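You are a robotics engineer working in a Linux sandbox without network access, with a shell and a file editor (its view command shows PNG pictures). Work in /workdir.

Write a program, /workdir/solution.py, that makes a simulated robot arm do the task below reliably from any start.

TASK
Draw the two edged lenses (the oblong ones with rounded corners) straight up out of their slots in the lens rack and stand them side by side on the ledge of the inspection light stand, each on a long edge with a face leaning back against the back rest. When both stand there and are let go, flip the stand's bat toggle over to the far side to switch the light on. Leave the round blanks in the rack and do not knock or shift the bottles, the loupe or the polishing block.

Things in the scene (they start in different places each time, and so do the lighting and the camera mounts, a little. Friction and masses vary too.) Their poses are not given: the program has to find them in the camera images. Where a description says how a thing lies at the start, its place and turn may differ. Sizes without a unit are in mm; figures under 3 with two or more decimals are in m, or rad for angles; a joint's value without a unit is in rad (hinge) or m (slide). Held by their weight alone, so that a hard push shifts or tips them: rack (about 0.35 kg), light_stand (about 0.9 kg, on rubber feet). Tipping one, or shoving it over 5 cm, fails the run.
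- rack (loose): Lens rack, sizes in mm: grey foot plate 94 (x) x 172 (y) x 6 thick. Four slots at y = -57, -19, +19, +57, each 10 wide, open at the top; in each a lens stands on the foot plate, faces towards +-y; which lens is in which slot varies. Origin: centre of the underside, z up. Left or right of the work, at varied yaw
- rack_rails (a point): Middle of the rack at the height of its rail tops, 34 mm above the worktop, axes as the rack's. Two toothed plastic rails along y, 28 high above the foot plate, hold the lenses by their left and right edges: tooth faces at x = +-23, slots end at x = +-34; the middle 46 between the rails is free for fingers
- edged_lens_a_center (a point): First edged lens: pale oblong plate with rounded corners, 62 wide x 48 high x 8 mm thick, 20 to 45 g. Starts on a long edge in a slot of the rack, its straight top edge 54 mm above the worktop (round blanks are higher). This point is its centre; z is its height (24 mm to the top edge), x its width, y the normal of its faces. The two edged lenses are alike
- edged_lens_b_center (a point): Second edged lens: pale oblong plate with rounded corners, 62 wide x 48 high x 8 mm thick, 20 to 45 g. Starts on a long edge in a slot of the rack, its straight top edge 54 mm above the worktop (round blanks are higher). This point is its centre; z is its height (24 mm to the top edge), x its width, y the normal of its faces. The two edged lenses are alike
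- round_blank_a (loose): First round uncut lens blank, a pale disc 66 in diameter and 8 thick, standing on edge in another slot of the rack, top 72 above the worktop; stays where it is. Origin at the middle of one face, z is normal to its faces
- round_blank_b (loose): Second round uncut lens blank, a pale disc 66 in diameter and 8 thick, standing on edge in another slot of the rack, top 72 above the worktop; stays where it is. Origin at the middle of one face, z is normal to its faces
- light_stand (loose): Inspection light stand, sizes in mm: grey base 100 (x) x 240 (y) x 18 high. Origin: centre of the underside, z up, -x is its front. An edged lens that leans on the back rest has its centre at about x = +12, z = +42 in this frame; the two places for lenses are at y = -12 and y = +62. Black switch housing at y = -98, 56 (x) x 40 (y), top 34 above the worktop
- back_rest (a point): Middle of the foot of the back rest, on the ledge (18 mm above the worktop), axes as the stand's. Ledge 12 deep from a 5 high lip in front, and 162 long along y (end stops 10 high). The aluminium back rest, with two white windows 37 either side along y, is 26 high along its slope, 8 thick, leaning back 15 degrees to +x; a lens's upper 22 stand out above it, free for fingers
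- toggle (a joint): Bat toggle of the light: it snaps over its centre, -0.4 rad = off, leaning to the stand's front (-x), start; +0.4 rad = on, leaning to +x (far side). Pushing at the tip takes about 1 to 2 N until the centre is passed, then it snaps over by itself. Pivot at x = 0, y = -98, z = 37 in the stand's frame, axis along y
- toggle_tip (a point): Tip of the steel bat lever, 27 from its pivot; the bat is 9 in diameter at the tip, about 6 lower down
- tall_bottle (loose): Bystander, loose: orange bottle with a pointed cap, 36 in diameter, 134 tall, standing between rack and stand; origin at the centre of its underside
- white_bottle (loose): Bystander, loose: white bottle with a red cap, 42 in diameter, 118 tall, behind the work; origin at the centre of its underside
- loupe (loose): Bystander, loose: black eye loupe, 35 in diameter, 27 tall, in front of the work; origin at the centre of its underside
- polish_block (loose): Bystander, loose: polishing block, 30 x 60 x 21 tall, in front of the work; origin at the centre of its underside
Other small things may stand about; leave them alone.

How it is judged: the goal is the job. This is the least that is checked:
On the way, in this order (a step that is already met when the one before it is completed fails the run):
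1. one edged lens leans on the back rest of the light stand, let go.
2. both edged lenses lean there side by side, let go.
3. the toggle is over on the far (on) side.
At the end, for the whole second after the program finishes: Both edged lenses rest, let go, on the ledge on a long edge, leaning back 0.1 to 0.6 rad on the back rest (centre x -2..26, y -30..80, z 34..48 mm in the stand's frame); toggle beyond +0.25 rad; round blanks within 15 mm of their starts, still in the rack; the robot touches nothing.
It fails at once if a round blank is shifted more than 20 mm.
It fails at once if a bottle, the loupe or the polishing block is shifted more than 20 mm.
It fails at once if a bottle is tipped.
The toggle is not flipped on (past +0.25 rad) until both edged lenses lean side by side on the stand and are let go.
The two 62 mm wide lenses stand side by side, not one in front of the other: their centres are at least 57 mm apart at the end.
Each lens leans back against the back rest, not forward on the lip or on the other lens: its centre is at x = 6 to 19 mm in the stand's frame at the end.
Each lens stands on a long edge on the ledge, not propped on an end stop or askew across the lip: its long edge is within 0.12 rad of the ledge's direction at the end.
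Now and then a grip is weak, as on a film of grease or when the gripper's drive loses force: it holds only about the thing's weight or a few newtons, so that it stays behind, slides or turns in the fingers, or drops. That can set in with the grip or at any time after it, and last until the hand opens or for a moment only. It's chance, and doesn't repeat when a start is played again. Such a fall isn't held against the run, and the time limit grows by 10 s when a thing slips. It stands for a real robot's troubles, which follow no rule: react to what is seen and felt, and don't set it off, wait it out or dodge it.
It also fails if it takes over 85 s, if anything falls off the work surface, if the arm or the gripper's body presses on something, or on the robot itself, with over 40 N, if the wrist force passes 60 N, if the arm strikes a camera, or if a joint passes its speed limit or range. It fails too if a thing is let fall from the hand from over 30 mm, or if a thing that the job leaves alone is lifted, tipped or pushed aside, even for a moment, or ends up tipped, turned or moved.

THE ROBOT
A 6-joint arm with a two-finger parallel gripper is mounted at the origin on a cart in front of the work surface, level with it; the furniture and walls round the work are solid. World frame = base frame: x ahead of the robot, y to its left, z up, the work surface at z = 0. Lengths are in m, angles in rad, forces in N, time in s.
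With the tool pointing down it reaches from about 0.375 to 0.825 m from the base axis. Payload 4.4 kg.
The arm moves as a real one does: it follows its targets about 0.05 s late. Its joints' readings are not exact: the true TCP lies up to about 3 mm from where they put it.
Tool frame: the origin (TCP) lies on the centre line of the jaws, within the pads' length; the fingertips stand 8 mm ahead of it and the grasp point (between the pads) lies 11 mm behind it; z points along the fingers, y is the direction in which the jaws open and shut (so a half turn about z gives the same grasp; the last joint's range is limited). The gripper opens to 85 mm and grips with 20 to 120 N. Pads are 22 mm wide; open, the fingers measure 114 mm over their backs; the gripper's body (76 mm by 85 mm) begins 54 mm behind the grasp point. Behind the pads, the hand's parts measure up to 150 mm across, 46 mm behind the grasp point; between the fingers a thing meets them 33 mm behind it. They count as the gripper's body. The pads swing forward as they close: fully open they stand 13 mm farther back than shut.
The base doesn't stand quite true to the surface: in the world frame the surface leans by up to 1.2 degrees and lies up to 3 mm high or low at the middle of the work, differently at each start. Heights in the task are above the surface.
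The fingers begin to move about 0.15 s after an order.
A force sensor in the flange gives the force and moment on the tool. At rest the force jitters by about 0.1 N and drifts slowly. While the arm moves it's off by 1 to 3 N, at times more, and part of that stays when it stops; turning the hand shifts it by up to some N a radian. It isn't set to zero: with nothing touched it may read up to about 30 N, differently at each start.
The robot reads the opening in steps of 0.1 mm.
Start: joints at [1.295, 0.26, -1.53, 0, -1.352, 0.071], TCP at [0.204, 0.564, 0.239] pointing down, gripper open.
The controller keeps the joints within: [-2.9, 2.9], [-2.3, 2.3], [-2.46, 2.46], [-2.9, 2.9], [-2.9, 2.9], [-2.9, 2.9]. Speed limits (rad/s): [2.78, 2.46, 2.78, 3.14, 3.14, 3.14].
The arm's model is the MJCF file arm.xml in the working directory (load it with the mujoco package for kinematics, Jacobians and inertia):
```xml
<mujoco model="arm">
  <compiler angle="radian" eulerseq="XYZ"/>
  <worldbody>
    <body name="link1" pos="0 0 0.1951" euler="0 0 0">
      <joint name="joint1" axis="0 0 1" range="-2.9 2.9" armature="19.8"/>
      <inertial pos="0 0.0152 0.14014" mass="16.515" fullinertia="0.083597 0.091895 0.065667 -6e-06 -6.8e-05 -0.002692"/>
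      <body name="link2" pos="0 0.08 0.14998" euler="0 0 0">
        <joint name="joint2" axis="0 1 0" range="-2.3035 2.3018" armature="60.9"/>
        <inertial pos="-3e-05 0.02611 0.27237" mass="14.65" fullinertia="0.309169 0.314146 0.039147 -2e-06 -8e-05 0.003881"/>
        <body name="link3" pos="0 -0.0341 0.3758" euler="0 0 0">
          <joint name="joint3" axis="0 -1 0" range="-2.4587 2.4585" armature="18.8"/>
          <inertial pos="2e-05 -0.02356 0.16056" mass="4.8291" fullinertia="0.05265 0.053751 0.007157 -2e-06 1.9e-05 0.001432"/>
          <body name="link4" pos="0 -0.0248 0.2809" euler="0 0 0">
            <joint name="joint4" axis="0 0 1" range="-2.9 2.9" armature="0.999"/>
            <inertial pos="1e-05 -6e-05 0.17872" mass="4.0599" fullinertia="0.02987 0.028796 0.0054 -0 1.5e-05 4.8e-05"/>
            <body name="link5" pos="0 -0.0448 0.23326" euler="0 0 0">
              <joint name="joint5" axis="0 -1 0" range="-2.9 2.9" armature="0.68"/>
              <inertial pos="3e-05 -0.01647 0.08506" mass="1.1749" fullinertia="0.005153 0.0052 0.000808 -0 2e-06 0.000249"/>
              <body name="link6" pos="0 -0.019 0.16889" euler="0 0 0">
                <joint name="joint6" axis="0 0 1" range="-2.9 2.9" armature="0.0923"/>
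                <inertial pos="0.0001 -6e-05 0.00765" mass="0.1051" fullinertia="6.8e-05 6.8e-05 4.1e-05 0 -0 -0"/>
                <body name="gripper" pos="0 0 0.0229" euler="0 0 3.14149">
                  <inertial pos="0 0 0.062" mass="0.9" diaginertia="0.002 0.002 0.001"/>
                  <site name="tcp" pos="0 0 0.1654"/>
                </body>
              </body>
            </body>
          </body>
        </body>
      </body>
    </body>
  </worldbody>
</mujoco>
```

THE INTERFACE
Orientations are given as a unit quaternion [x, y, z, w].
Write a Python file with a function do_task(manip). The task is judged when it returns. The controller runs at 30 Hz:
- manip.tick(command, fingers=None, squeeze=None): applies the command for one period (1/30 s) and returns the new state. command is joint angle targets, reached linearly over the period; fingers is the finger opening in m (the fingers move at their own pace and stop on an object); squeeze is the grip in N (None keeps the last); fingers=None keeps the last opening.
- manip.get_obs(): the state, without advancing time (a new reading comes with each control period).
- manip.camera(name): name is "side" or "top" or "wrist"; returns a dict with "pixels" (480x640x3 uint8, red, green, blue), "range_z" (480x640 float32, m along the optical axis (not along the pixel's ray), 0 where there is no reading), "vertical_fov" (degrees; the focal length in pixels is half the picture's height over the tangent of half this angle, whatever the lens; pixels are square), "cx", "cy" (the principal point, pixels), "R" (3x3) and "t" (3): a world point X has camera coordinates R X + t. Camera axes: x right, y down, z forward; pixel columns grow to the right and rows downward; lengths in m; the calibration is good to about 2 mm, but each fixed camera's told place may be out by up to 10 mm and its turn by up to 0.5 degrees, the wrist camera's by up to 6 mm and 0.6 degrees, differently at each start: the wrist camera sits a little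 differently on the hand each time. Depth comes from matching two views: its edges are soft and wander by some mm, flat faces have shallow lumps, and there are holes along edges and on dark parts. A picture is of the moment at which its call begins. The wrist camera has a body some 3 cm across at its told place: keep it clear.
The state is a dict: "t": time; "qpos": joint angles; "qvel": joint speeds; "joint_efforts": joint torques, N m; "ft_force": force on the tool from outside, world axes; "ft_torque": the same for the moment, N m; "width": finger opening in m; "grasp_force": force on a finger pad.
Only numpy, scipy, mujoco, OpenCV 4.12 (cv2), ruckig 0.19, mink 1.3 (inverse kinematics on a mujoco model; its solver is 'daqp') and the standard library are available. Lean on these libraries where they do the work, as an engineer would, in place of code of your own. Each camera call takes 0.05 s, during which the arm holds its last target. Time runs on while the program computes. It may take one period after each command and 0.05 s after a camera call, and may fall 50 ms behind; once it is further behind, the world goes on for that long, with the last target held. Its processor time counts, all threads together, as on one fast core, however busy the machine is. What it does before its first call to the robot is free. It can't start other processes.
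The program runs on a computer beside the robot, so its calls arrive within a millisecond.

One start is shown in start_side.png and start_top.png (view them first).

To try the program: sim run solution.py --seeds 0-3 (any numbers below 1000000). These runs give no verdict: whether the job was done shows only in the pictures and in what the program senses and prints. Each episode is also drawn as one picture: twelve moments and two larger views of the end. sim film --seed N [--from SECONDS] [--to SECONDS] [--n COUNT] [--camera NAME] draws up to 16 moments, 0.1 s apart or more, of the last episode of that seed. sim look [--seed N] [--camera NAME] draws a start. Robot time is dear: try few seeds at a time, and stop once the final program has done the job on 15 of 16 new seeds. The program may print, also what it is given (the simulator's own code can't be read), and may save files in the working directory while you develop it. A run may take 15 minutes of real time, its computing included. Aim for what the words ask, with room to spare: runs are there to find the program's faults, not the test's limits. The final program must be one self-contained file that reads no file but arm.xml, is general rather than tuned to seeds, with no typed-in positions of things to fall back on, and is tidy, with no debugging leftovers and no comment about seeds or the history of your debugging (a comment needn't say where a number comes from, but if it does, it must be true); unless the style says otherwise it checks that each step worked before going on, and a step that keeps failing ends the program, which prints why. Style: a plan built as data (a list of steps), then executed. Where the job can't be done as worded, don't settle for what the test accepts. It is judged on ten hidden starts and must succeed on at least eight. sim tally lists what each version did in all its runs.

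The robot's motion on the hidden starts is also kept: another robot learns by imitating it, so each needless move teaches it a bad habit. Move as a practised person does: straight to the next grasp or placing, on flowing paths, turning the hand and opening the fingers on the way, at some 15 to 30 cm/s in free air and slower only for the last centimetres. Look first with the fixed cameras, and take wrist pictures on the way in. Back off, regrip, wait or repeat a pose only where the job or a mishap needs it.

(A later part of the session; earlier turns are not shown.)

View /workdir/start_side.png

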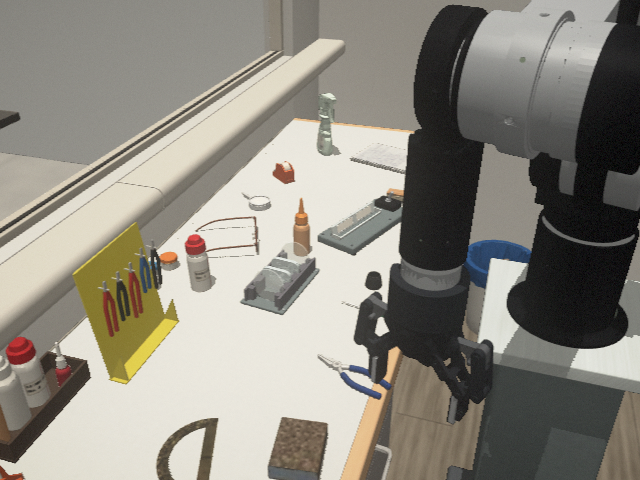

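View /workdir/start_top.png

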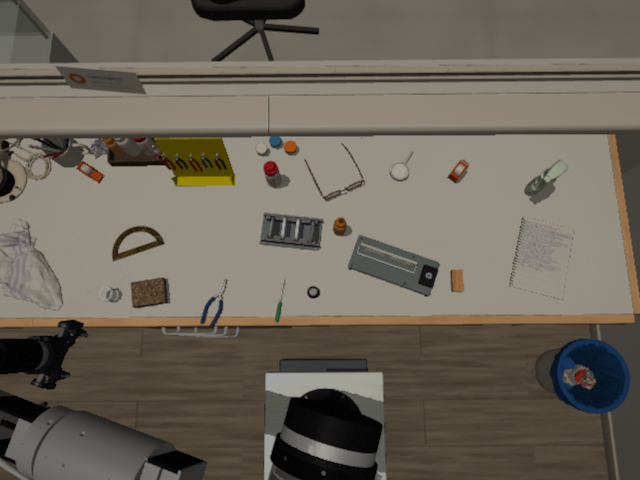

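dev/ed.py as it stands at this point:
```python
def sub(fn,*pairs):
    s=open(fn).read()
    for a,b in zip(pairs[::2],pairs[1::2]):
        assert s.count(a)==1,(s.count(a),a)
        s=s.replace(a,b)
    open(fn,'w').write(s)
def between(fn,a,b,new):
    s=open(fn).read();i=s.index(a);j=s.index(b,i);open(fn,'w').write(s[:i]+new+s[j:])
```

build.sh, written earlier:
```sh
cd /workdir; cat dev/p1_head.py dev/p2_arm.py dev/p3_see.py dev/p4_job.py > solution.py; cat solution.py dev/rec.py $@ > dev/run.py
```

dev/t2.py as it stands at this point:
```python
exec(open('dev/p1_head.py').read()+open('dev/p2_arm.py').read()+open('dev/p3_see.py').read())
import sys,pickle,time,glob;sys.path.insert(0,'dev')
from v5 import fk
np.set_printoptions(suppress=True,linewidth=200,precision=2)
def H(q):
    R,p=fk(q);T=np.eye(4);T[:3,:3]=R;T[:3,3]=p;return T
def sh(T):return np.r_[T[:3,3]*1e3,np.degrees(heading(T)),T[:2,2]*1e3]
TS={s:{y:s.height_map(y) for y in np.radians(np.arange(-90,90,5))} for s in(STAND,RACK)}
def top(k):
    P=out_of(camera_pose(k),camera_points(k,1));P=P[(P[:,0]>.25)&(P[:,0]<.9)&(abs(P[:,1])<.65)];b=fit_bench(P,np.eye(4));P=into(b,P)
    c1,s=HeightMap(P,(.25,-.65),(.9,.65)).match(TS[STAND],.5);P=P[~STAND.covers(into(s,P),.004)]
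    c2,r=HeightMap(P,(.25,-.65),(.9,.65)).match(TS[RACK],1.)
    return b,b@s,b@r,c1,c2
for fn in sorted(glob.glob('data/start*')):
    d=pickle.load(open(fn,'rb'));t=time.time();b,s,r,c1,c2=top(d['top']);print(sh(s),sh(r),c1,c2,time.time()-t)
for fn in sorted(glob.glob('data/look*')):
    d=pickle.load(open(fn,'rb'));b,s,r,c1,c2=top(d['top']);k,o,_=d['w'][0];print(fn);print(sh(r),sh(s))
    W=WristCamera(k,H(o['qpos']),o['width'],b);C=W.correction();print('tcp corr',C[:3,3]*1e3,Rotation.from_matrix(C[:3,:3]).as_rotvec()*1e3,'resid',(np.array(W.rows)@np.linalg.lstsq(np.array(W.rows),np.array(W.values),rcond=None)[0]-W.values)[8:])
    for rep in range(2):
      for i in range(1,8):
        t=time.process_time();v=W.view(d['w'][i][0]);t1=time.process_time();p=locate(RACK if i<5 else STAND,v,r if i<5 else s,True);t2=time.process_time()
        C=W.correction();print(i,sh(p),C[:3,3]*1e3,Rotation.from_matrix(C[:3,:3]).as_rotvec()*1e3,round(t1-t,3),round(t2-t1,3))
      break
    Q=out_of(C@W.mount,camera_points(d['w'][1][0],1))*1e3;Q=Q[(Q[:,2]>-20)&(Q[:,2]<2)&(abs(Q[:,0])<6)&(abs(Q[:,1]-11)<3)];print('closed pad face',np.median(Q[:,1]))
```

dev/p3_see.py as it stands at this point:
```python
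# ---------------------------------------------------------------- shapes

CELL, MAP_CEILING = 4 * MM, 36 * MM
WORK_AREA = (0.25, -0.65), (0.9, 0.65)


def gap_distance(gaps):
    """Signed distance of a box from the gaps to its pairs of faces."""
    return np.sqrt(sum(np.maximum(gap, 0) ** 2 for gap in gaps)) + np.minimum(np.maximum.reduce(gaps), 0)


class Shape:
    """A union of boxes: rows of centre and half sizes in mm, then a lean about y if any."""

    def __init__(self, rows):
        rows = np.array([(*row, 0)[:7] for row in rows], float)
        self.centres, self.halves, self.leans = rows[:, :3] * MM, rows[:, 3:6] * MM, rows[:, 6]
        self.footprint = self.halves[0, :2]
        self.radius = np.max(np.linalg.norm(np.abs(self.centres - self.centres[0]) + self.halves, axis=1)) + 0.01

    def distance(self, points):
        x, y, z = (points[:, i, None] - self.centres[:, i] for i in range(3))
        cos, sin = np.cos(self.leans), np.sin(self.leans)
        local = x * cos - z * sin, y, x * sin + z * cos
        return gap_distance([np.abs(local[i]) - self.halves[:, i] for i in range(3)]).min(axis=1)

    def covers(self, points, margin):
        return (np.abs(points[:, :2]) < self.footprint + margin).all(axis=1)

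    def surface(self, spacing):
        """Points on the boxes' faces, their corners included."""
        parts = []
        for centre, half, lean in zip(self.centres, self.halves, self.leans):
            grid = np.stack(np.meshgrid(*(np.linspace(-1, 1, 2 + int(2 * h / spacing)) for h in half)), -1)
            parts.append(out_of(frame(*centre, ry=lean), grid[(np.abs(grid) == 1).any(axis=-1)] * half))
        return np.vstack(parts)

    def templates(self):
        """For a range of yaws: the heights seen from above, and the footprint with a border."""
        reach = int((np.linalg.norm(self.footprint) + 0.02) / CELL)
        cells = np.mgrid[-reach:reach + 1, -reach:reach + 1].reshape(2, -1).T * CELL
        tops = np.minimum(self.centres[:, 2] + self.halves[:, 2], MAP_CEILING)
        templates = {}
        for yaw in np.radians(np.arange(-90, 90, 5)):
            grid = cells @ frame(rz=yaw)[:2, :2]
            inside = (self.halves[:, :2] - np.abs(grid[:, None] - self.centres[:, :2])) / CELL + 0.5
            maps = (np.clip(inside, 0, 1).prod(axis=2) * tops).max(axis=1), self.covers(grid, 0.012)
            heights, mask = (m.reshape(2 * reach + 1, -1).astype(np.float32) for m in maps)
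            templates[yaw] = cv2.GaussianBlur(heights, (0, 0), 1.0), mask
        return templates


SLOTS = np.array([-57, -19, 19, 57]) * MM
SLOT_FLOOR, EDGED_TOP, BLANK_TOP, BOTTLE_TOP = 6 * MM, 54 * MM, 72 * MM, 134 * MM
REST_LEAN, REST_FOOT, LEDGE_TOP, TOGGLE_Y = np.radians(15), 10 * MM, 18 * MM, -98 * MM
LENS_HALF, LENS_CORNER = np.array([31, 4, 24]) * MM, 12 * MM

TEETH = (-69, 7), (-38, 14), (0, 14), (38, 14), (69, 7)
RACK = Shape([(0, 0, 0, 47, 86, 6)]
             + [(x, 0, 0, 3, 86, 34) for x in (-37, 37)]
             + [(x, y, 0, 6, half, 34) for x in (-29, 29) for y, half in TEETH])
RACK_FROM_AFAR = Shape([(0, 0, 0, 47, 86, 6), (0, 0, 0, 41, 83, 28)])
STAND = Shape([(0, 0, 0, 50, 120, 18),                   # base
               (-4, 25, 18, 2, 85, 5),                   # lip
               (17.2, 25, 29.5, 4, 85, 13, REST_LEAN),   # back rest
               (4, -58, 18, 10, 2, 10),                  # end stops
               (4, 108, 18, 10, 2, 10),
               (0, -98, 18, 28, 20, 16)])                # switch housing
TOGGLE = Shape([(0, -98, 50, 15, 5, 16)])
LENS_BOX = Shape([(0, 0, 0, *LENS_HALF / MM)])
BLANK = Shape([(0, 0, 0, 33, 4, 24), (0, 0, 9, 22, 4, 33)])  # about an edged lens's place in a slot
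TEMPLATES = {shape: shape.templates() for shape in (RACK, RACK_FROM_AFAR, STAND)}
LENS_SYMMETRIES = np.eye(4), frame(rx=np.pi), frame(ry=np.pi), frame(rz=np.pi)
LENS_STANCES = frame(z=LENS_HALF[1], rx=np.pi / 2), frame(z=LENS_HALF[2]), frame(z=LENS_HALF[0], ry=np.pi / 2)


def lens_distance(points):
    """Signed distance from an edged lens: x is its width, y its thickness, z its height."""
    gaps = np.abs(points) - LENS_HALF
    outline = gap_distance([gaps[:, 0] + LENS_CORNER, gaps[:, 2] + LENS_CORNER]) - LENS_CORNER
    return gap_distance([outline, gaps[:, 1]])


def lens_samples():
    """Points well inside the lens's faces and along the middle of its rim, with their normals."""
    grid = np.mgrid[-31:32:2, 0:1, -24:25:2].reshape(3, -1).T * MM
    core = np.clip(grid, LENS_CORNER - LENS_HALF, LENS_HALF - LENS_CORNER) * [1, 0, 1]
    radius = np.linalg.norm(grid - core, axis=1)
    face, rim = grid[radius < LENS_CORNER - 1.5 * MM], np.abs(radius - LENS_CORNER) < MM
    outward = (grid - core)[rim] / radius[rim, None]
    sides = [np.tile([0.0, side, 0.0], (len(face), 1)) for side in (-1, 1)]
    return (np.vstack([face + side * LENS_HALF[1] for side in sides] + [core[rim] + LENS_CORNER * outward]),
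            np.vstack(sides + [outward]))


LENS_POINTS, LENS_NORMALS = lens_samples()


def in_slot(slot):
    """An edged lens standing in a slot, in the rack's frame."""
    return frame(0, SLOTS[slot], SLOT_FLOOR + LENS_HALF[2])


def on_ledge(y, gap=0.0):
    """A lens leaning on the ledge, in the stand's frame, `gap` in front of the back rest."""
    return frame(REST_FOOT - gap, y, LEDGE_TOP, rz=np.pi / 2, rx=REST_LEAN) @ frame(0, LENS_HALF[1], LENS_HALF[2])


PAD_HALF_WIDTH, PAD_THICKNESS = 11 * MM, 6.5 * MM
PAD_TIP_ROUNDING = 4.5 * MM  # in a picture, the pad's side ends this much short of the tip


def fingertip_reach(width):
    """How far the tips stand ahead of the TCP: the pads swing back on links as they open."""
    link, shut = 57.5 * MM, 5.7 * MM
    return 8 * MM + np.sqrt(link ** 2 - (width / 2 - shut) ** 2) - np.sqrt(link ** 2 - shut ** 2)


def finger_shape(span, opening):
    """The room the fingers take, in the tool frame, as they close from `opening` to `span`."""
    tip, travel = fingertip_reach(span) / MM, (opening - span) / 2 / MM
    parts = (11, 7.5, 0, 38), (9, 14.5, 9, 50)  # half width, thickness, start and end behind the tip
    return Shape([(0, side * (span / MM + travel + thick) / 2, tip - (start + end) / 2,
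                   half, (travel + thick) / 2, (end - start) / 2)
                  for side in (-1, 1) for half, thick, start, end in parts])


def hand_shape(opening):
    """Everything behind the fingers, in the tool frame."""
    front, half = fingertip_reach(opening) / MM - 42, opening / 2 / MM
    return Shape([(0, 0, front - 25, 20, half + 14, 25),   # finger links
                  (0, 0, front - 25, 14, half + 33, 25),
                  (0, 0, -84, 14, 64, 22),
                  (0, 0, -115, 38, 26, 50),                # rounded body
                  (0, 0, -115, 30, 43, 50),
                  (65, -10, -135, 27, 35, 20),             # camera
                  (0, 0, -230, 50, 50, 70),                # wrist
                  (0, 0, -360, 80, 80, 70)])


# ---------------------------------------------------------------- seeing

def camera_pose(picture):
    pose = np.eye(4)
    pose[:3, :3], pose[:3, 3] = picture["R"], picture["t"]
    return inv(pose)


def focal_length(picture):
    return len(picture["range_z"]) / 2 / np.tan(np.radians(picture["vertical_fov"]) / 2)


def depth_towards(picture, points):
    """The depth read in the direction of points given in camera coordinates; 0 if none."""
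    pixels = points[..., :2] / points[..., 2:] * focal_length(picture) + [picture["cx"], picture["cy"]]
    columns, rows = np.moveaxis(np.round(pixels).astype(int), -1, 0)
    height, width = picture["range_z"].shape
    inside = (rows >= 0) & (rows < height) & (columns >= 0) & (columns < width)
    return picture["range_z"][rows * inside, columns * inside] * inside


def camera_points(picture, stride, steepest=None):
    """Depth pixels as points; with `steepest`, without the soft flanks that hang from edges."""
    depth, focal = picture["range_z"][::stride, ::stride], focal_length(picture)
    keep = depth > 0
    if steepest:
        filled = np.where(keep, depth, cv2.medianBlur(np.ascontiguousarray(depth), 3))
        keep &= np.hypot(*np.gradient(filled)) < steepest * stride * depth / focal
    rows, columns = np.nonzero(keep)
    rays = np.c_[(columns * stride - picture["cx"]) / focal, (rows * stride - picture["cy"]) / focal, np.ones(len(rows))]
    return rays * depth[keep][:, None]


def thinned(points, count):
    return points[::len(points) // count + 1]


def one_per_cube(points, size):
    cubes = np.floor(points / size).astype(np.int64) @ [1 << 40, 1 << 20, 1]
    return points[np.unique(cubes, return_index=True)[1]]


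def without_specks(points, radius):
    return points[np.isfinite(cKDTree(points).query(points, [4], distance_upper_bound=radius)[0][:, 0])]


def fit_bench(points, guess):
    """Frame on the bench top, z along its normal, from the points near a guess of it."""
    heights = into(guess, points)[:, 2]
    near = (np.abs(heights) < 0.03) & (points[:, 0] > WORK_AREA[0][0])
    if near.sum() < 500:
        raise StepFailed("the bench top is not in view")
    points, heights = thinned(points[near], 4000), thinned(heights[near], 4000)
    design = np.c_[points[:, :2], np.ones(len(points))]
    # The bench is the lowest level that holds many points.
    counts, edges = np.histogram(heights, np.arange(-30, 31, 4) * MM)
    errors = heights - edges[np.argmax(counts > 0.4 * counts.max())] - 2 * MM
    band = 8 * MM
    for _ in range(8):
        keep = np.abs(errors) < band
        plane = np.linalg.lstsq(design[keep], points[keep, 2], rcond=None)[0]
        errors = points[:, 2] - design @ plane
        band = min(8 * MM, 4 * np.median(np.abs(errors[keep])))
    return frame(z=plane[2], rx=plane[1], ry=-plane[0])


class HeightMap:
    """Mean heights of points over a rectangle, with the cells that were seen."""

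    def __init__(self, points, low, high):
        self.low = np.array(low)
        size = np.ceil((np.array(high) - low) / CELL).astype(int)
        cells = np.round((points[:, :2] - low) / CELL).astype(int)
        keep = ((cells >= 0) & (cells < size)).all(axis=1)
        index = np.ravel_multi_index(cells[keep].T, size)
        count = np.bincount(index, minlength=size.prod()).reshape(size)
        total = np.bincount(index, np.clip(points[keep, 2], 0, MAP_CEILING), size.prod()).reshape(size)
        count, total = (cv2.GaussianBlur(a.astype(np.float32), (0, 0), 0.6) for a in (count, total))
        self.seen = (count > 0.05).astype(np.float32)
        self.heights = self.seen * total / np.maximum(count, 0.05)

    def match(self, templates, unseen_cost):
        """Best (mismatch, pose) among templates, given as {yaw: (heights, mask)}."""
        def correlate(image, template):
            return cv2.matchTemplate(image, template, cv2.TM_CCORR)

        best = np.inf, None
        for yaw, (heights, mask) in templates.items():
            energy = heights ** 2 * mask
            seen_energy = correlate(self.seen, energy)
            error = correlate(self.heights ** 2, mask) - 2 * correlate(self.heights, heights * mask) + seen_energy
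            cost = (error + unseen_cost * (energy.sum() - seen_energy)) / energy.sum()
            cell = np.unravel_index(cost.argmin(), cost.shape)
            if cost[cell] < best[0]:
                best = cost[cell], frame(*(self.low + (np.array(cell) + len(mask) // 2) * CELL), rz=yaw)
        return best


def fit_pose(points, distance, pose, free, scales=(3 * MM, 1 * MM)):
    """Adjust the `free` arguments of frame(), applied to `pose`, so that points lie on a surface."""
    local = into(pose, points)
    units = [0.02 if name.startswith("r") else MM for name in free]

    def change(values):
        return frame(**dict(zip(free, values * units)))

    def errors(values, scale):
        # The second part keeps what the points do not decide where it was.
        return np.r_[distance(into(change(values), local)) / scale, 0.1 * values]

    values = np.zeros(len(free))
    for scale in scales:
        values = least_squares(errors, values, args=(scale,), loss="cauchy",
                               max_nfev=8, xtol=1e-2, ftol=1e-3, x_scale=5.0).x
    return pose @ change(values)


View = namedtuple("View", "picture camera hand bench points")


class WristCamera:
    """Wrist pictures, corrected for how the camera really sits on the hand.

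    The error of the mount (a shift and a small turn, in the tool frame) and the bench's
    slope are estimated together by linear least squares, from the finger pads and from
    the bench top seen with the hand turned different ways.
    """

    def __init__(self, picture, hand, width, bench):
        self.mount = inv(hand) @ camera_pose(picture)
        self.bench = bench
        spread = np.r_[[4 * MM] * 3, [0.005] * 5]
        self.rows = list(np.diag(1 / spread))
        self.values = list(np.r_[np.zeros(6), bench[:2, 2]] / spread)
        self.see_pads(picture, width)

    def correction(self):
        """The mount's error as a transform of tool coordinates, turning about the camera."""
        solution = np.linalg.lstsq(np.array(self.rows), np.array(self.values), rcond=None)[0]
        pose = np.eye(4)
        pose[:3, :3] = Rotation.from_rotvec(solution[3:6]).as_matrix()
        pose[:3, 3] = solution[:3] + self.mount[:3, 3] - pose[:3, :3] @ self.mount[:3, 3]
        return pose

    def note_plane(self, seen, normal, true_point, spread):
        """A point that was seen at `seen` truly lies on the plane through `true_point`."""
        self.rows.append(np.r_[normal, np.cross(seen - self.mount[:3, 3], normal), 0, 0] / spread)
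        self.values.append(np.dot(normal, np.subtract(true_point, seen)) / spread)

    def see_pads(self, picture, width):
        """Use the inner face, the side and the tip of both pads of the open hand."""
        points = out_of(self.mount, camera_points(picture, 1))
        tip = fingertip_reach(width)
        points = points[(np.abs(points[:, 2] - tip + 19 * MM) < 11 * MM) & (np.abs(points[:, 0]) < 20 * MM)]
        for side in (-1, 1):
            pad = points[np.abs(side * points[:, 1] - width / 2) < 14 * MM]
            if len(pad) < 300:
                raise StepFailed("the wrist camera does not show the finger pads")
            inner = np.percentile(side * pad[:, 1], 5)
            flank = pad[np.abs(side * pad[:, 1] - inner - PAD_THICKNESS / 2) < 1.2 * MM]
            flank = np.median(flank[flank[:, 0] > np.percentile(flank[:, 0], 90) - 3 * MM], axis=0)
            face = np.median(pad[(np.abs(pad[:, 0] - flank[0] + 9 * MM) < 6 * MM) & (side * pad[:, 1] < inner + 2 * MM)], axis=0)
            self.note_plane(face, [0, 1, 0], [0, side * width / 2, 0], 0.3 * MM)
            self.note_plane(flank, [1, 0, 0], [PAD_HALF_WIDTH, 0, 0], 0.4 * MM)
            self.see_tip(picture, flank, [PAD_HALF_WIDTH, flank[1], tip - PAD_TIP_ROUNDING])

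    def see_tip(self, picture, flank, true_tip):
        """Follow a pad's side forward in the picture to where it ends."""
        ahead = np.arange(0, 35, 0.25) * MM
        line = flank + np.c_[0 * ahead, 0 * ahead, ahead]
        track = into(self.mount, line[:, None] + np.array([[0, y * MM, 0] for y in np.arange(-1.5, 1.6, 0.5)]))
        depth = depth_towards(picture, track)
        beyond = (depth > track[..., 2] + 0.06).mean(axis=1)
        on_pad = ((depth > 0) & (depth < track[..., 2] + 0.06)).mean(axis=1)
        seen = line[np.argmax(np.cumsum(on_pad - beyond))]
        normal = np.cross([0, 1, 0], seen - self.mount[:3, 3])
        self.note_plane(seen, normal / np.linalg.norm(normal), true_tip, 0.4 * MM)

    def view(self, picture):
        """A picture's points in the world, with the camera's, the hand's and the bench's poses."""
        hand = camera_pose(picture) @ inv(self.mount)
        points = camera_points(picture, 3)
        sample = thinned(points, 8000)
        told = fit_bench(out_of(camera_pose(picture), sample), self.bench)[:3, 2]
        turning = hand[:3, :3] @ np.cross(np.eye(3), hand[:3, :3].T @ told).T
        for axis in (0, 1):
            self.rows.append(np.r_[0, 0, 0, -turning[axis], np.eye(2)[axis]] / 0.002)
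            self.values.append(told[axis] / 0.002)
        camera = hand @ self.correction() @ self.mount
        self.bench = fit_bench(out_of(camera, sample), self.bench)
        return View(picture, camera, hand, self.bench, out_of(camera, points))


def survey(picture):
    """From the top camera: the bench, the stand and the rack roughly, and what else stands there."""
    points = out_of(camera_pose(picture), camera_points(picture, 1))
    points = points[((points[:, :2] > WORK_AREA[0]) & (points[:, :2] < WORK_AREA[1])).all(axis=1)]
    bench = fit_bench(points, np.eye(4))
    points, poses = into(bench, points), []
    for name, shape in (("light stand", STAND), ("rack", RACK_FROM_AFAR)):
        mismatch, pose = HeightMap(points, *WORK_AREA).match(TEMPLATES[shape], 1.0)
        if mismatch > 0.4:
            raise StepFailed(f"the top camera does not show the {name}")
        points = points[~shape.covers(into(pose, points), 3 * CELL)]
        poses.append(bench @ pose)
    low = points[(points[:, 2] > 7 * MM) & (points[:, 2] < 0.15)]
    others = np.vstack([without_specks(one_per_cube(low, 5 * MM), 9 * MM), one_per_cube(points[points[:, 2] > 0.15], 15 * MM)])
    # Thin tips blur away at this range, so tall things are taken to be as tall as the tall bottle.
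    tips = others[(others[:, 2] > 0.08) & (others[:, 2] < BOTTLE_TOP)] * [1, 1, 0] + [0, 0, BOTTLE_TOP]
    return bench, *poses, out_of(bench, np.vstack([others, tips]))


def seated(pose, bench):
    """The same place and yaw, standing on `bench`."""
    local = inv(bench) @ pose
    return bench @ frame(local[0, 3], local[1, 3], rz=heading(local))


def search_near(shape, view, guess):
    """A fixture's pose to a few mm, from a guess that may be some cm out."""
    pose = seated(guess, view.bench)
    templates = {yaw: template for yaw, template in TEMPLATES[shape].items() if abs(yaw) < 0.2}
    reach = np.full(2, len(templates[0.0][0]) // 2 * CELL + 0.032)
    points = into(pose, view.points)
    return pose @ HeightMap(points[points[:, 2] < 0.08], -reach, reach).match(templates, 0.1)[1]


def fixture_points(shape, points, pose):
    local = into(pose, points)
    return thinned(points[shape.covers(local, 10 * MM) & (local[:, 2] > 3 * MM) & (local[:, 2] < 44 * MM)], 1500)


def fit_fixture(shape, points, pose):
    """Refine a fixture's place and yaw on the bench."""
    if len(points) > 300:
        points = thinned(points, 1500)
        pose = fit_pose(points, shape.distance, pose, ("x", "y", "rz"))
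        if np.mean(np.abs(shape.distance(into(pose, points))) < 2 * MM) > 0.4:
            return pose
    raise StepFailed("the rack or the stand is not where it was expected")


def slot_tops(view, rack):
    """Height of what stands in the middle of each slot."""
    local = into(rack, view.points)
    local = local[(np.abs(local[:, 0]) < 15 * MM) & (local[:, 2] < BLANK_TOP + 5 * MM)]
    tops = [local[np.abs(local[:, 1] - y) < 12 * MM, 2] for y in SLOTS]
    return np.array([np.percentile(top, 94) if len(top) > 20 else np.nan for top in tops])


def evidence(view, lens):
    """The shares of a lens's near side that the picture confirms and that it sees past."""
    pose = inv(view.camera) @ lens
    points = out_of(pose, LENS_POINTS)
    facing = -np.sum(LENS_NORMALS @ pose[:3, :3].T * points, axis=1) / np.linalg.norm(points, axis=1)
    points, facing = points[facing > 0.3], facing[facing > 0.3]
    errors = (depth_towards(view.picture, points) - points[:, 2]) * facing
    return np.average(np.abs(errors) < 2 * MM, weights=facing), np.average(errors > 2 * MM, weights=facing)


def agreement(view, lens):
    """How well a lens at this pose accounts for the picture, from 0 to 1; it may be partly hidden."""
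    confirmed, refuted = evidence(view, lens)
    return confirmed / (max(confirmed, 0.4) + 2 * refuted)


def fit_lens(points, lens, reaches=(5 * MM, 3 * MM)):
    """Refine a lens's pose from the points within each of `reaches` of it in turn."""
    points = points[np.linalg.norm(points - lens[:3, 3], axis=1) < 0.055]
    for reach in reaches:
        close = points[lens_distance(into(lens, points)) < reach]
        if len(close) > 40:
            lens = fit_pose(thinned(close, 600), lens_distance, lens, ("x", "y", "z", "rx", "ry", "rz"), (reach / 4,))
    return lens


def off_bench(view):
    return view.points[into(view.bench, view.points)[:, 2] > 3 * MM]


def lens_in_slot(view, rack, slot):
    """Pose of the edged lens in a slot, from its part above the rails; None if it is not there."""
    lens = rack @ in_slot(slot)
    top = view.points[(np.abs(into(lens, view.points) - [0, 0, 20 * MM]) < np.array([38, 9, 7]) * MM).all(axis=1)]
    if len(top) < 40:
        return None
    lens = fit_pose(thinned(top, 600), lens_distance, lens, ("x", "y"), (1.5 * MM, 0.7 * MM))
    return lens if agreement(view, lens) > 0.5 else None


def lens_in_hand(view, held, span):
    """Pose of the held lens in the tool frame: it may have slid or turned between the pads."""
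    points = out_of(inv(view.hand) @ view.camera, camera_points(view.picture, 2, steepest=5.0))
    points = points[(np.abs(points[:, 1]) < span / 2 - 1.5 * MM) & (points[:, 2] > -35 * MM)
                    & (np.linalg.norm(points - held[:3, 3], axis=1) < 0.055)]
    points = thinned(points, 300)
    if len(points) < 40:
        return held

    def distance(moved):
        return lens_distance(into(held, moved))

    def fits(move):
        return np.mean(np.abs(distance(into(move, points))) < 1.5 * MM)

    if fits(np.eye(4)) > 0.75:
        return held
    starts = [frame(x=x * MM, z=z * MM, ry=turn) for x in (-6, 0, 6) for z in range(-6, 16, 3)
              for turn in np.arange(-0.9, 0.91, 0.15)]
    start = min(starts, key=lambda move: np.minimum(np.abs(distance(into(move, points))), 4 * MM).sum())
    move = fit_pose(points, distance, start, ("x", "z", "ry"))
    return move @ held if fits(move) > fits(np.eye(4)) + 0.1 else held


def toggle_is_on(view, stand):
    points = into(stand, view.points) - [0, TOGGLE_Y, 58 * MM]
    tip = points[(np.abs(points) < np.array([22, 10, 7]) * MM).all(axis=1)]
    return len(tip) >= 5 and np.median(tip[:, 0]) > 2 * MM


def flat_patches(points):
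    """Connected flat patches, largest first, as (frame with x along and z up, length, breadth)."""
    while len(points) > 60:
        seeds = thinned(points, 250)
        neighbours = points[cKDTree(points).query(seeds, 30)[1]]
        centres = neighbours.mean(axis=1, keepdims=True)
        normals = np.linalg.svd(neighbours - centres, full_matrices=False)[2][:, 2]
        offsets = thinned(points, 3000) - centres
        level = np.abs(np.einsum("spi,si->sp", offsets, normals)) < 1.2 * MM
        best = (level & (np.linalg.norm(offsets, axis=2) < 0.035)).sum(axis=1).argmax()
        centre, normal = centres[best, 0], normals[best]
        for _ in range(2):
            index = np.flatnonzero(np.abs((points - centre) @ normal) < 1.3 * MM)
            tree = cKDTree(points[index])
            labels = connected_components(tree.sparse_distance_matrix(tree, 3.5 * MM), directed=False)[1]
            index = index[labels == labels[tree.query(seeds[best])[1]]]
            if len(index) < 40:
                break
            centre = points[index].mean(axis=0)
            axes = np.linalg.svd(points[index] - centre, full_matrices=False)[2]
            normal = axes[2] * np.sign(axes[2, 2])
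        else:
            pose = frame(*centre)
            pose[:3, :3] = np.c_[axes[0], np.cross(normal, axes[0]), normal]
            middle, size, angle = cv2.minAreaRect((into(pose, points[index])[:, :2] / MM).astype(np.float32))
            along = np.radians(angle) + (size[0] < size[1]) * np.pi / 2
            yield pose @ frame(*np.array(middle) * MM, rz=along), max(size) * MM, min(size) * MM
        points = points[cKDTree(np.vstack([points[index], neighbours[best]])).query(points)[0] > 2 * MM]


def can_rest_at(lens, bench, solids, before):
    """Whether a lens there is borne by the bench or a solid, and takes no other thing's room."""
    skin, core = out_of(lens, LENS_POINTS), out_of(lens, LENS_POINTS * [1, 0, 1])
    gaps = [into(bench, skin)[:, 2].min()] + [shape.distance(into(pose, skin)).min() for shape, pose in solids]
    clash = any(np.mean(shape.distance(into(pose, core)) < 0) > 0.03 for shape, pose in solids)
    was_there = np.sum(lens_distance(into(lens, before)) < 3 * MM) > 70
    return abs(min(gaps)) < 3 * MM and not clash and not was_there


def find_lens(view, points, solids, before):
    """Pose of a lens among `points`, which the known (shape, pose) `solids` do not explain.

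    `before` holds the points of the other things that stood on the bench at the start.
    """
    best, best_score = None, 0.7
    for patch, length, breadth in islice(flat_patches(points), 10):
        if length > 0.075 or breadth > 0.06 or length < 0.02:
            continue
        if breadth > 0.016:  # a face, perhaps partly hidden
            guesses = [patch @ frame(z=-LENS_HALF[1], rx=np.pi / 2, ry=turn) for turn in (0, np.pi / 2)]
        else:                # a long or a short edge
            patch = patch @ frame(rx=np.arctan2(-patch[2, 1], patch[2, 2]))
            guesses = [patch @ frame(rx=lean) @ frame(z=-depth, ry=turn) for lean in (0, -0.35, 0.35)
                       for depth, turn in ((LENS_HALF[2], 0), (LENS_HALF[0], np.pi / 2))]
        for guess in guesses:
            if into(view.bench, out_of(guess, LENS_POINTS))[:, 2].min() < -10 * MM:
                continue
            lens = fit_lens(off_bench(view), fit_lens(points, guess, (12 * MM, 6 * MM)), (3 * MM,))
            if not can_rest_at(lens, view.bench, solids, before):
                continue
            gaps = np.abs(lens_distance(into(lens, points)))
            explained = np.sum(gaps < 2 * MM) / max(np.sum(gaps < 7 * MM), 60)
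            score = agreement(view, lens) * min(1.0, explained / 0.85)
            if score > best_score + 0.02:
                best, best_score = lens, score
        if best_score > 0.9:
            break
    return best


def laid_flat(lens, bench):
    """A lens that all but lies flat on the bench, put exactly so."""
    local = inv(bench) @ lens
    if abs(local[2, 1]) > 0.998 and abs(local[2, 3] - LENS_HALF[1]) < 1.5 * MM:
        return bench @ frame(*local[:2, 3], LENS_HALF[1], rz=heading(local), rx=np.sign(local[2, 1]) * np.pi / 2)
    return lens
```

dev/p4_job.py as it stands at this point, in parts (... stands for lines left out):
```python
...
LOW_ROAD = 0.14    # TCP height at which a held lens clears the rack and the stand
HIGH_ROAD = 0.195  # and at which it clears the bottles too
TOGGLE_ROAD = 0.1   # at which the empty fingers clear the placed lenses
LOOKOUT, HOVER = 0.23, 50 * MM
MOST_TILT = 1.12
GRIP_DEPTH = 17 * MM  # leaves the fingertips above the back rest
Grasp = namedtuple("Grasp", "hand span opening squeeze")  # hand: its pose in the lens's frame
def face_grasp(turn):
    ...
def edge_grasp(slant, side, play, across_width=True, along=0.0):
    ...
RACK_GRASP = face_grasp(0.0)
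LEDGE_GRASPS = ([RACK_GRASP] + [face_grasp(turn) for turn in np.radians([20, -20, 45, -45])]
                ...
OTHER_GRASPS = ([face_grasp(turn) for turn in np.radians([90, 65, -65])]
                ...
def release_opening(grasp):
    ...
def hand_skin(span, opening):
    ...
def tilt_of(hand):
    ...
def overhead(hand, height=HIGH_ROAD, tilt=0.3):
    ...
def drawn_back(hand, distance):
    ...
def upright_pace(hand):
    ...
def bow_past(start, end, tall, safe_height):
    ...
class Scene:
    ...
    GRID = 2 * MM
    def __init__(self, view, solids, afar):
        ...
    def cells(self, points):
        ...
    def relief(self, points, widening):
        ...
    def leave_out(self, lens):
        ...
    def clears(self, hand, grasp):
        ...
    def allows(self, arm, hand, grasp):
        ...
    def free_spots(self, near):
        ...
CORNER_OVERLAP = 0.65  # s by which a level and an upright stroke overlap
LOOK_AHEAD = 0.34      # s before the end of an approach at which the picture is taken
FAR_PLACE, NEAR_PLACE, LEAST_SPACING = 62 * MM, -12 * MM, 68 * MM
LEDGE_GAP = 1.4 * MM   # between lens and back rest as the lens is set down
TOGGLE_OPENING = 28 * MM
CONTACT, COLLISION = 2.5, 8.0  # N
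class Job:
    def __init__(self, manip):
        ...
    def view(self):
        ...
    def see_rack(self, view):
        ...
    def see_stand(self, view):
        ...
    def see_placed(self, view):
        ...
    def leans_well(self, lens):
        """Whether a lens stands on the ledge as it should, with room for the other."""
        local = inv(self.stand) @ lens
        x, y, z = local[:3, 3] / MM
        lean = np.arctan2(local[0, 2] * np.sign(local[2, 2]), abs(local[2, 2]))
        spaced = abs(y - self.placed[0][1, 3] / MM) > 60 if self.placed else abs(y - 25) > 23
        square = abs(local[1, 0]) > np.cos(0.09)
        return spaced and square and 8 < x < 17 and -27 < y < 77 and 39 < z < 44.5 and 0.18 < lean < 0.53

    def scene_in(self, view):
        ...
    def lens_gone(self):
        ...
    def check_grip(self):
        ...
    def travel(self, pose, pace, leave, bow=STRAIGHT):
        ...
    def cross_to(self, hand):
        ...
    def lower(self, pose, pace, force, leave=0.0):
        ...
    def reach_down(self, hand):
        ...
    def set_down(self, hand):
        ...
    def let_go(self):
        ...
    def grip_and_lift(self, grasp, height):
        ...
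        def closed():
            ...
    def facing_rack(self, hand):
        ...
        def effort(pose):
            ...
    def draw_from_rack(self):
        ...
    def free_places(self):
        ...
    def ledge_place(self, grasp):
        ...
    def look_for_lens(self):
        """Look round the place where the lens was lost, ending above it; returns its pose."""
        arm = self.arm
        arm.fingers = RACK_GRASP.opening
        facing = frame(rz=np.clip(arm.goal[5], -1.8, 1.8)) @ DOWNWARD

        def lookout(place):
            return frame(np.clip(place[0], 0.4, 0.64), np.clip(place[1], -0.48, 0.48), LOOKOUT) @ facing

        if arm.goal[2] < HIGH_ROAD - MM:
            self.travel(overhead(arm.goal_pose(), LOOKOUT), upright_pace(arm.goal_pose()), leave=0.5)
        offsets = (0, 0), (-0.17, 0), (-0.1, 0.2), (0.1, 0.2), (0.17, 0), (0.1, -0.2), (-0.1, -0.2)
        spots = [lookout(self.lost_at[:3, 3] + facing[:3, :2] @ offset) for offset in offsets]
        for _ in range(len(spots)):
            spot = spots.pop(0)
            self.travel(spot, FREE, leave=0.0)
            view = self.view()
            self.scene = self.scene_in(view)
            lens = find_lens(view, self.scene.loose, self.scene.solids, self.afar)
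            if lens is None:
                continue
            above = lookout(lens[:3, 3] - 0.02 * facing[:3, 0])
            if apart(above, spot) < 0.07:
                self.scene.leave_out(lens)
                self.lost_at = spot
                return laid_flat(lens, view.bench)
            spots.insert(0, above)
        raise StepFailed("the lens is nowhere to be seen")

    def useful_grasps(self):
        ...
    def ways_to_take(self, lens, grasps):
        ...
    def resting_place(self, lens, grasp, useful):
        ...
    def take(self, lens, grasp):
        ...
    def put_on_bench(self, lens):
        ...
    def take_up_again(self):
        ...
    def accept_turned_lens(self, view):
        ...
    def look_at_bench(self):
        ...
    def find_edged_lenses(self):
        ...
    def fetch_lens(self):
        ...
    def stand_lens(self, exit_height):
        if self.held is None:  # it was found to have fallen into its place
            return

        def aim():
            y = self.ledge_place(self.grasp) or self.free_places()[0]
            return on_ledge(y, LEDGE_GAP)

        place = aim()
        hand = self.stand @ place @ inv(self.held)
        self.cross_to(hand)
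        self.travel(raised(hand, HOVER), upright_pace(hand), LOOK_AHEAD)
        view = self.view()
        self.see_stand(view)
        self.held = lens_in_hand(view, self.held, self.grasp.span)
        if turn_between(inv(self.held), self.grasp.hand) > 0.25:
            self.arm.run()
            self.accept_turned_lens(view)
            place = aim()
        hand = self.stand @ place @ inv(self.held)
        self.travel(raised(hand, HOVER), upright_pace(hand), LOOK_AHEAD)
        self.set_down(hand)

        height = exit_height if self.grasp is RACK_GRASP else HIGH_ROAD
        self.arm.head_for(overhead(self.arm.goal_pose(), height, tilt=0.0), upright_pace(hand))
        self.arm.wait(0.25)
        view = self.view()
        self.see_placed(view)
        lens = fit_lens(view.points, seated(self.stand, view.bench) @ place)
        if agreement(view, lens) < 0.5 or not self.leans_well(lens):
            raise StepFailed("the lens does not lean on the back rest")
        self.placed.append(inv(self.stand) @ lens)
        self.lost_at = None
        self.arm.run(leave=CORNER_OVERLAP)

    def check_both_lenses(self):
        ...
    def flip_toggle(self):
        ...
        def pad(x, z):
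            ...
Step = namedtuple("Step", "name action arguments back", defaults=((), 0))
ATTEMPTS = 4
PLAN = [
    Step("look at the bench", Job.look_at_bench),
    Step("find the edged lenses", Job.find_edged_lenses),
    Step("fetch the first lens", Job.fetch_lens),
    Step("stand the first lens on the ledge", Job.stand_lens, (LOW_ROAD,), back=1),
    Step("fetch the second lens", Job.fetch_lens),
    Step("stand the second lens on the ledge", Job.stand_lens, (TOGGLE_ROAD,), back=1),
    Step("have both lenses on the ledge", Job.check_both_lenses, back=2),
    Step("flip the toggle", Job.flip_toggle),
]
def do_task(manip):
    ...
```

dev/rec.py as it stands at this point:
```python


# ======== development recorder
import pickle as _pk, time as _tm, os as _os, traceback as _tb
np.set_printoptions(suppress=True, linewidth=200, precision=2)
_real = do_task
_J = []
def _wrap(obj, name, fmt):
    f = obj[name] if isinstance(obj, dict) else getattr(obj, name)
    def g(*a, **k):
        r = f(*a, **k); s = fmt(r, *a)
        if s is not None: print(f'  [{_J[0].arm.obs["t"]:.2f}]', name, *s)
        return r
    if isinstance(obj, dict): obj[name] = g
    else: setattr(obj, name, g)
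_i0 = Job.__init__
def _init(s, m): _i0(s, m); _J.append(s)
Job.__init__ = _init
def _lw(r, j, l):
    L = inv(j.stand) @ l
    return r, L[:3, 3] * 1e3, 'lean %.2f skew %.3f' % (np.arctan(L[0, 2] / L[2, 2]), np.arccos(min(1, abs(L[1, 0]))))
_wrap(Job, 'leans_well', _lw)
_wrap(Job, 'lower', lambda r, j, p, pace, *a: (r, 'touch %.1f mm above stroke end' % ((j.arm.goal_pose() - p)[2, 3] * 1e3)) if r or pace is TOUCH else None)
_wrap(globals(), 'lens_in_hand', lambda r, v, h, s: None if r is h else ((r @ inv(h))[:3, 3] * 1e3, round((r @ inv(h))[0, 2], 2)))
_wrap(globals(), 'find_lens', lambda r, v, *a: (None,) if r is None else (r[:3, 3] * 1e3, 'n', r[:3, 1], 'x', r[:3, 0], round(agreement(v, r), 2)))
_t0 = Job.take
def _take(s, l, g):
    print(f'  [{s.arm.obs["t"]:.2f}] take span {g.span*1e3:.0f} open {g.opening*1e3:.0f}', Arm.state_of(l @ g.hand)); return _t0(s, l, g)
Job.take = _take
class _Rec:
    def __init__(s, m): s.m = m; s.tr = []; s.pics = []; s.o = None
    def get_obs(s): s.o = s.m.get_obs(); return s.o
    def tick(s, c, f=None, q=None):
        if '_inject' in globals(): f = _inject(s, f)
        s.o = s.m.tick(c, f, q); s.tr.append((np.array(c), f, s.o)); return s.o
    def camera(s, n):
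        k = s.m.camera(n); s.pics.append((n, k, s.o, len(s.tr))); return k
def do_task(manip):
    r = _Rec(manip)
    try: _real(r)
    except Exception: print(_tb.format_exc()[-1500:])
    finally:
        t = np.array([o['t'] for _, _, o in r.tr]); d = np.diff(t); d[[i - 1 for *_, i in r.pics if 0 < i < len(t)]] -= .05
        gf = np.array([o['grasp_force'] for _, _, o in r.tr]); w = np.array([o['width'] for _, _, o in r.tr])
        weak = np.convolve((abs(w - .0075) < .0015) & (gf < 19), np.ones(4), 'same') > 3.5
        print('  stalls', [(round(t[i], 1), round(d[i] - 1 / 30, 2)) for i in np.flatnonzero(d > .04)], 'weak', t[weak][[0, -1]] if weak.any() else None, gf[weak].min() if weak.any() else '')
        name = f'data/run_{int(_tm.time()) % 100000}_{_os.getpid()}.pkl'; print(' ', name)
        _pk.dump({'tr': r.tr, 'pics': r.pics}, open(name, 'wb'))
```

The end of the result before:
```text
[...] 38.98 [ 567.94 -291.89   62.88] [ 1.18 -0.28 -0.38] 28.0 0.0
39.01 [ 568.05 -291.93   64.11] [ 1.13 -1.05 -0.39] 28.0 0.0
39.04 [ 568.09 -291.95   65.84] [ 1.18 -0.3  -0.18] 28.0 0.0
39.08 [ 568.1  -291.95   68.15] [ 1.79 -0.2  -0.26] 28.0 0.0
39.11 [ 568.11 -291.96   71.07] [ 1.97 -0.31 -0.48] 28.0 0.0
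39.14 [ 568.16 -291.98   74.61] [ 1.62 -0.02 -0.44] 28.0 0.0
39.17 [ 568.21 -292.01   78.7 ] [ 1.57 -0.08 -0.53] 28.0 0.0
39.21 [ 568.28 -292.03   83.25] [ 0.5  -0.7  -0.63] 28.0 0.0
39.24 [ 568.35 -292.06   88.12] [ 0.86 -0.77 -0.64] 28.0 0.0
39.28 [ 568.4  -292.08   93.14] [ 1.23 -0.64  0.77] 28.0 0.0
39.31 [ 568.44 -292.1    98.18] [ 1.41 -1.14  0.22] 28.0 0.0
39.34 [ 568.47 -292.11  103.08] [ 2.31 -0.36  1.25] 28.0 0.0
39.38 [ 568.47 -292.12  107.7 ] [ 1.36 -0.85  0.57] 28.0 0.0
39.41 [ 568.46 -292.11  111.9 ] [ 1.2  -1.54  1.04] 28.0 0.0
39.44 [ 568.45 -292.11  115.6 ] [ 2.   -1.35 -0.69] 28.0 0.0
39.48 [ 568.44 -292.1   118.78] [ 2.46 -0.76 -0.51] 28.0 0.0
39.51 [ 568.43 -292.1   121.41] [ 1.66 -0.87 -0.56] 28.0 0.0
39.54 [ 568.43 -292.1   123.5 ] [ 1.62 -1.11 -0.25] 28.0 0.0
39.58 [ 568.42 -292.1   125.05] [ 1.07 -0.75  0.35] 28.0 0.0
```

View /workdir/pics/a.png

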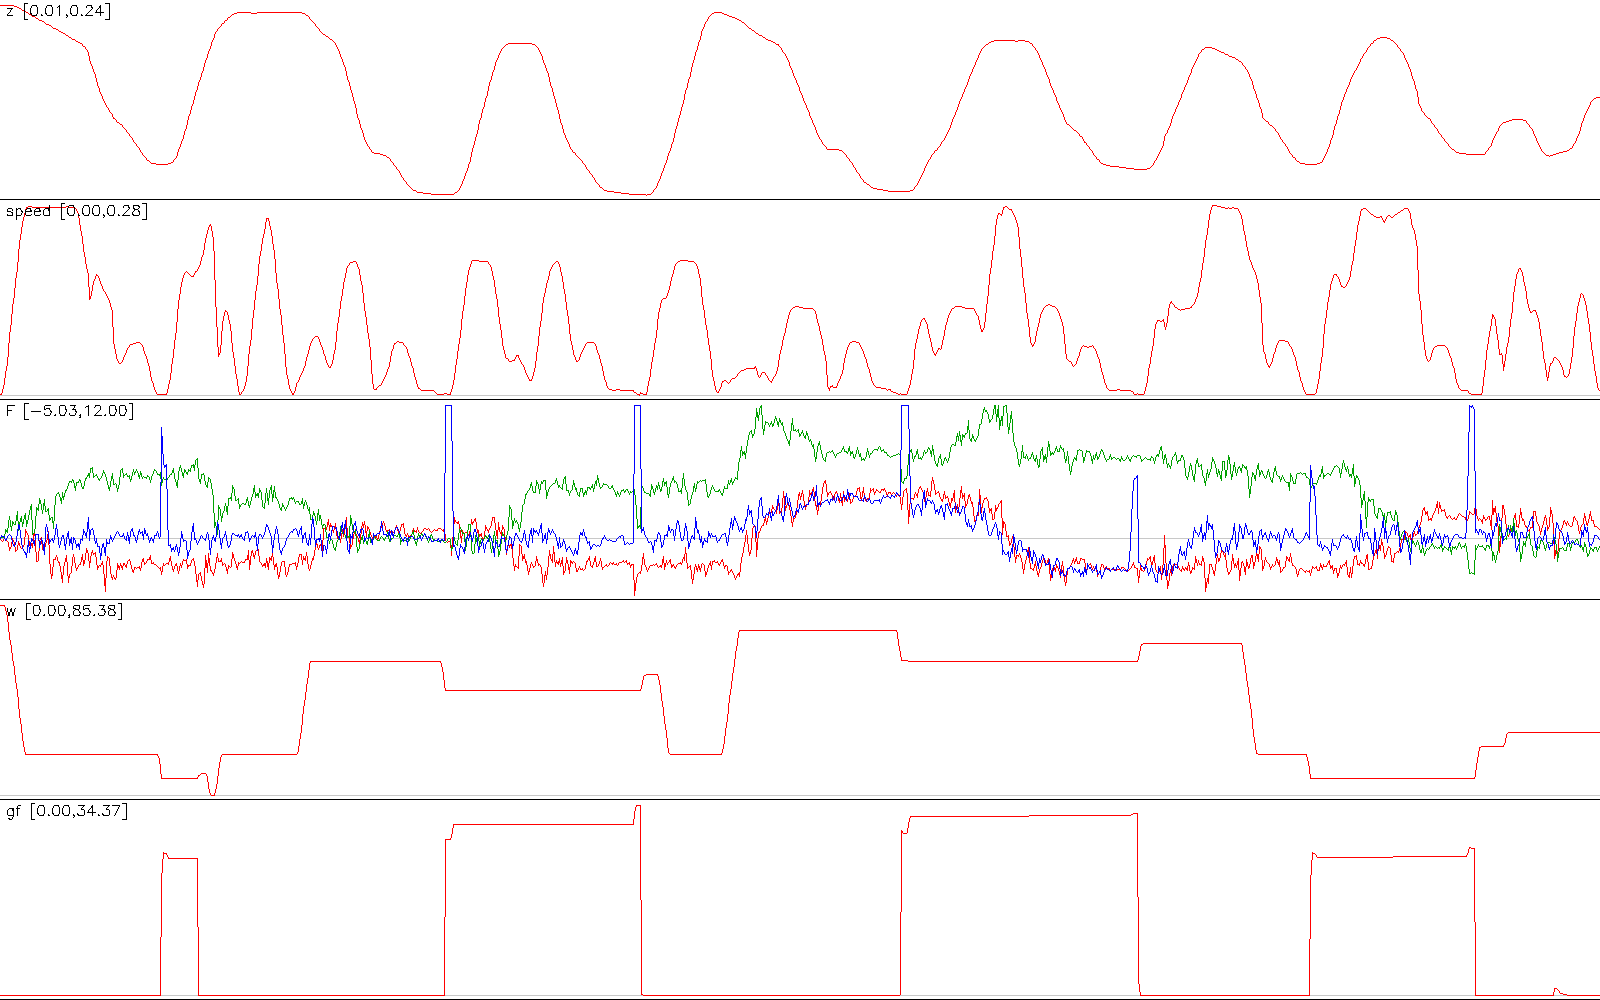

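```bash
cd /workdir; python - <<'E'
import sys;sys.path.insert(0,'dev')
from ed import *
f='dev/p3_see.py'
sub(f,'''    """Pose of the held lens in the tool frame: it may have slid or turned between the pads."""''','''    """Pose of the held lens in the tool frame, as it may have slid or turned; None if it is gone."""''','''    if len(points) < 40:
        return held
''','''    if len(points) < 15:
        return None
''')
f='dev/p4_job.py'
sub(f,'39 < z < 44.5','37 < z < 44.5',
'''        offsets = (0, 0), (-0.17, 0), (-0.1, 0.2), (0.1, 0.2), (0.17, 0), (0.1, -0.2), (-0.1, -0.2)
        spots = [lookout(self.lost_at[:3, 3] + facing[:3, :2] @ offset) for offset in offsets]
        for _ in range(len(spots)):
''','''        offsets = (0, 0), (-0.17, 0), (0.17, 0), (-0.06, 0.25), (-0.06, -0.25)
        spots = [lookout(self.lost_at[:3, 3] + facing[:3, :2] @ offset) for offset in offsets]
        spots += [lookout(place) for place in np.linspace(self.stand[:3, 3], self.rack[:3, 3], 4)]
        for _ in range(len(spots)):
''','''        self.held = lens_in_hand(view, self.held, self.grasp.span)
''','''        self.held = lens_in_hand(view, self.held, self.grasp.span)
        if self.held is None:
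            self.lost_at = view.hand
            self.arm.brake()
            raise StepFailed("the lens is no longer in the fingers")
''')
sub('dev/rec.py','None if r is h else','None if r is h else (None,) if r is None else')
E
cat > dev/x_drop2.py <<'E'
# fault injection: one drop just above the rack, one on the way down to the ledge
import random as _rn
_S = {'until': -1}
def _inject(s, f):
    j = _J[0]; t = s.o['t']
    if 'rack' not in _S:
        _rn.seed(int(abs(j.rack[0, 3] * 1e6)) + 3); k = _rn.choice((0, 1)); _S['rack'] = (k, _rn.uniform(.05, .085)); _S['stand'] = (1 - k, _rn.uniform(.085, .135)); print('  inject', _S)
    if j.held is not None and j.grasp is RACK_GRASP:
        x = j.arm.state(); p = frame(*x[:3]); n = len(j.placed)
        if _S['rack'][0] == n and apart(p, j.rack) < .07 and x[2] > _S['rack'][1]: _S['rack'] = (9, 0); _S['until'] = t + .15
        if _S['stand'][0] == n and apart(p, j.stand) < .1 and j.arm.goal[2] < .12 and x[2] < _S['stand'][1]: _S['stand'] = (9, 0); _S['until'] = t + .15
        if t < _S['until']: return .0095
    return f
E
sh dev/build.sh dev/x_drop2.py; sim run dev/run.py --seeds 11-14 | grep -v "lower False touch 0.0"
```

```text
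seed 11: stopped at 7.46 s: the force at the wrist passed 60 N (7.46 s, 0.19 s of it while the program computed)
  peaks (forces smoothed over 0.04 s; joint_speed as a share of its limit): {'wrist_N': 60.43, 'joint_speed': 0.31}
  printed:
      inject {'until': -1, 'rack': (1, 0.07998319093373134), 'stand': (0, 0.09060875117009548)}
      [7.44] lower True touch 13.1 mm above stroke end
      stalls [] weak None 
      data/run_16304_2251.pkl
seed 12: ran (26.12 s, 0.55 s of it while the program computed)
  peaks (forces smoothed over 0.04 s; joint_speed as a share of its limit): {'wrist_N': 10.79, 'joint_speed': 0.25}
  printed:
      inject {'until': -1, 'rack': (0, 0.05215601731420158), 'stand': (1, 0.10364812898817005)}
    5.7 s, stand the first lens on the ledge: the lens slipped out of the fingers
      [6.83] find_lens [ 519.06 -175.78   33.75] n [0.31 0.95 0.01] x [ 0.95 -0.31  0.02] 1.0
      [13.39] lower True touch 4.1 mm above stroke end
      [14.09] leans_well True [12.36 62.45 41.89] lean 0.35 skew 0.008
    20.4 s, stand the second lens on the ledge: the lens slipped out of the fingers
      [21.88] find_lens [518.65 303.34  40.43] n [-0.86  0.28  0.42] x [-0.3  -0.95  0.02] 0.98
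      [21.88] leans_well True [11.1  -4.47 41.03] lean 0.45 skew 0.017
    Both lenses stand on the ledge and the toggle is on.
      stalls [(np.float64(6.8), np.float64(0.28)), (np.float64(21.9), np.float64(0.11))] weak None 
      data/run_16352_2253.pkl
seed 13: ran (37.41 s, 0.69 s of it while the program computed)
  peaks (forces smoothed over 0.04 s; joint_speed as a share of its limit): {'wrist_N': 14.22, 'joint_speed': 0.75}
  printed:
      inject {'until': -1, 'rack': (1, 0.08397979292905712), 'stand': (0, 0.12836149349193715)}
    8.3 s, stand the first lens on the ledge: the lens slipped out of the fingers
      [9.73] find_lens [537.02 186.46  22.17] n [ 0.01 -0.01  1.  ] x [ 0.44  0.9  -0.  ] 0.93
      [9.73] leans_well False [-36.09  64.35  21.69] lean 1.57 skew 0.059
      [9.73] take span 62 open 74 [ 0.54  0.18  0.03 -0.   -0.82 -0.46]
      [20.64] lower True touch 6.8 mm above stroke end
      [21.38] leans_well True [11.95 61.83 41.47] lean 0.43 skew 0.032
    26.3 s, stand the second lens on the ledge: the lens slipped out of the fingers
      [27.31] find_lens [ 477.93 -208.37   28.01] n [-0.31 -0.95 -0.05] x [-0.95  0.31 -0.01] 0.86
      [32.94] lower True touch 4.1 mm above stroke end
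      [33.64] leans_well True [ 12.14 -12.18  42.64] lean 0.29 skew 0.010
    Both lenses stand on the ledge and the toggle is on.
      stalls [(np.float64(9.7), np.float64(0.36)), (np.float64(27.3), np.float64(0.18))] weak None 
      data/run_16406_2255.pkl
seed 14: ran (43.27 s, 2.07 s of it while the program computed)
  peaks (forces smoothed over 0.04 s; joint_speed as a share of its limit): {'wrist_N': 11.41, 'joint_speed': 0.35}
  printed:
      inject {'until': -1, 'rack': (1, 0.05251155898974029), 'stand': (0, 0.13461239263375469)}
    9.2 s, stand the first lens on the ledge: the lens slipped out of the fingers
      [10.58] find_lens [575.73 381.3   39.55] n [-0.9  -0.14  0.42] x [ 0.16 -0.99  0.01] 0.95
      [10.58] leans_well True [11.6  63.54 41.25] lean 0.44 skew 0.015
    15.7 s, stand the second lens on the ledge: the lens slipped out of the fingers
      [16.75] find_lens None
      [17.67] find_lens None
      [19.21] find_lens None
      [20.94] find_lens [ 434.3  -284.21   32.21] n [-0.16 -0.99  0.02] x [-0.99  0.16 -0.01] 0.95
      [22.70] find_lens None
      [24.43] find_lens None
      [26.58] find_lens None
      [28.08] find_lens None
      [29.59] find_lens None
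    29.6 s, fetch the second lens: the lens is nowhere to be seen
      [31.16] find_lens None
      [32.07] find_lens [ 435.2  -282.56   31.92] n [-0.22 -0.97 -0.03] x [-0.97  0.22 -0.01] 0.96
      [38.80] lower True touch 4.2 mm above stroke end
      [39.50] leans_well True [ 12.23 -11.23  41.36] lean 0.35 skew 0.019
    Both lenses stand on the ledge and the toggle is on.
      stalls [(np.float64(10.6), np.float64(0.23)), (np.float64(16.8), np.float64(0.13)), (np.float64(17.7), np.float64(0.12)), (np.float64(19.2), np.float64(0.12)), (np.float64(20.9), np.float64(0.37)), (np.float64(22.7), np.float64(0.14)), (np.float64(24.4), np.float64(0.11)), (np.float64(26.6), np.float64(0.12)), (np.float64(28.1), np.float64(0.13)), (np.float64(29.6), np.float64(0.12)), (np.float64(31.2), np.float64(0.13)), (np.float64(32.1), np.float64(0.18))] weak None 
      data/run_16426_2256.pkl
seed 11 drawn, picture: /workdir/pics/film_29_11.png
seed 12 drawn, picture: /workdir/pics/film_29_12.png
seed 13 drawn, picture: /workdir/pics/film_29_13.png
seed 14 drawn, picture: /workdir/pics/film_29_14.png
4 run
```

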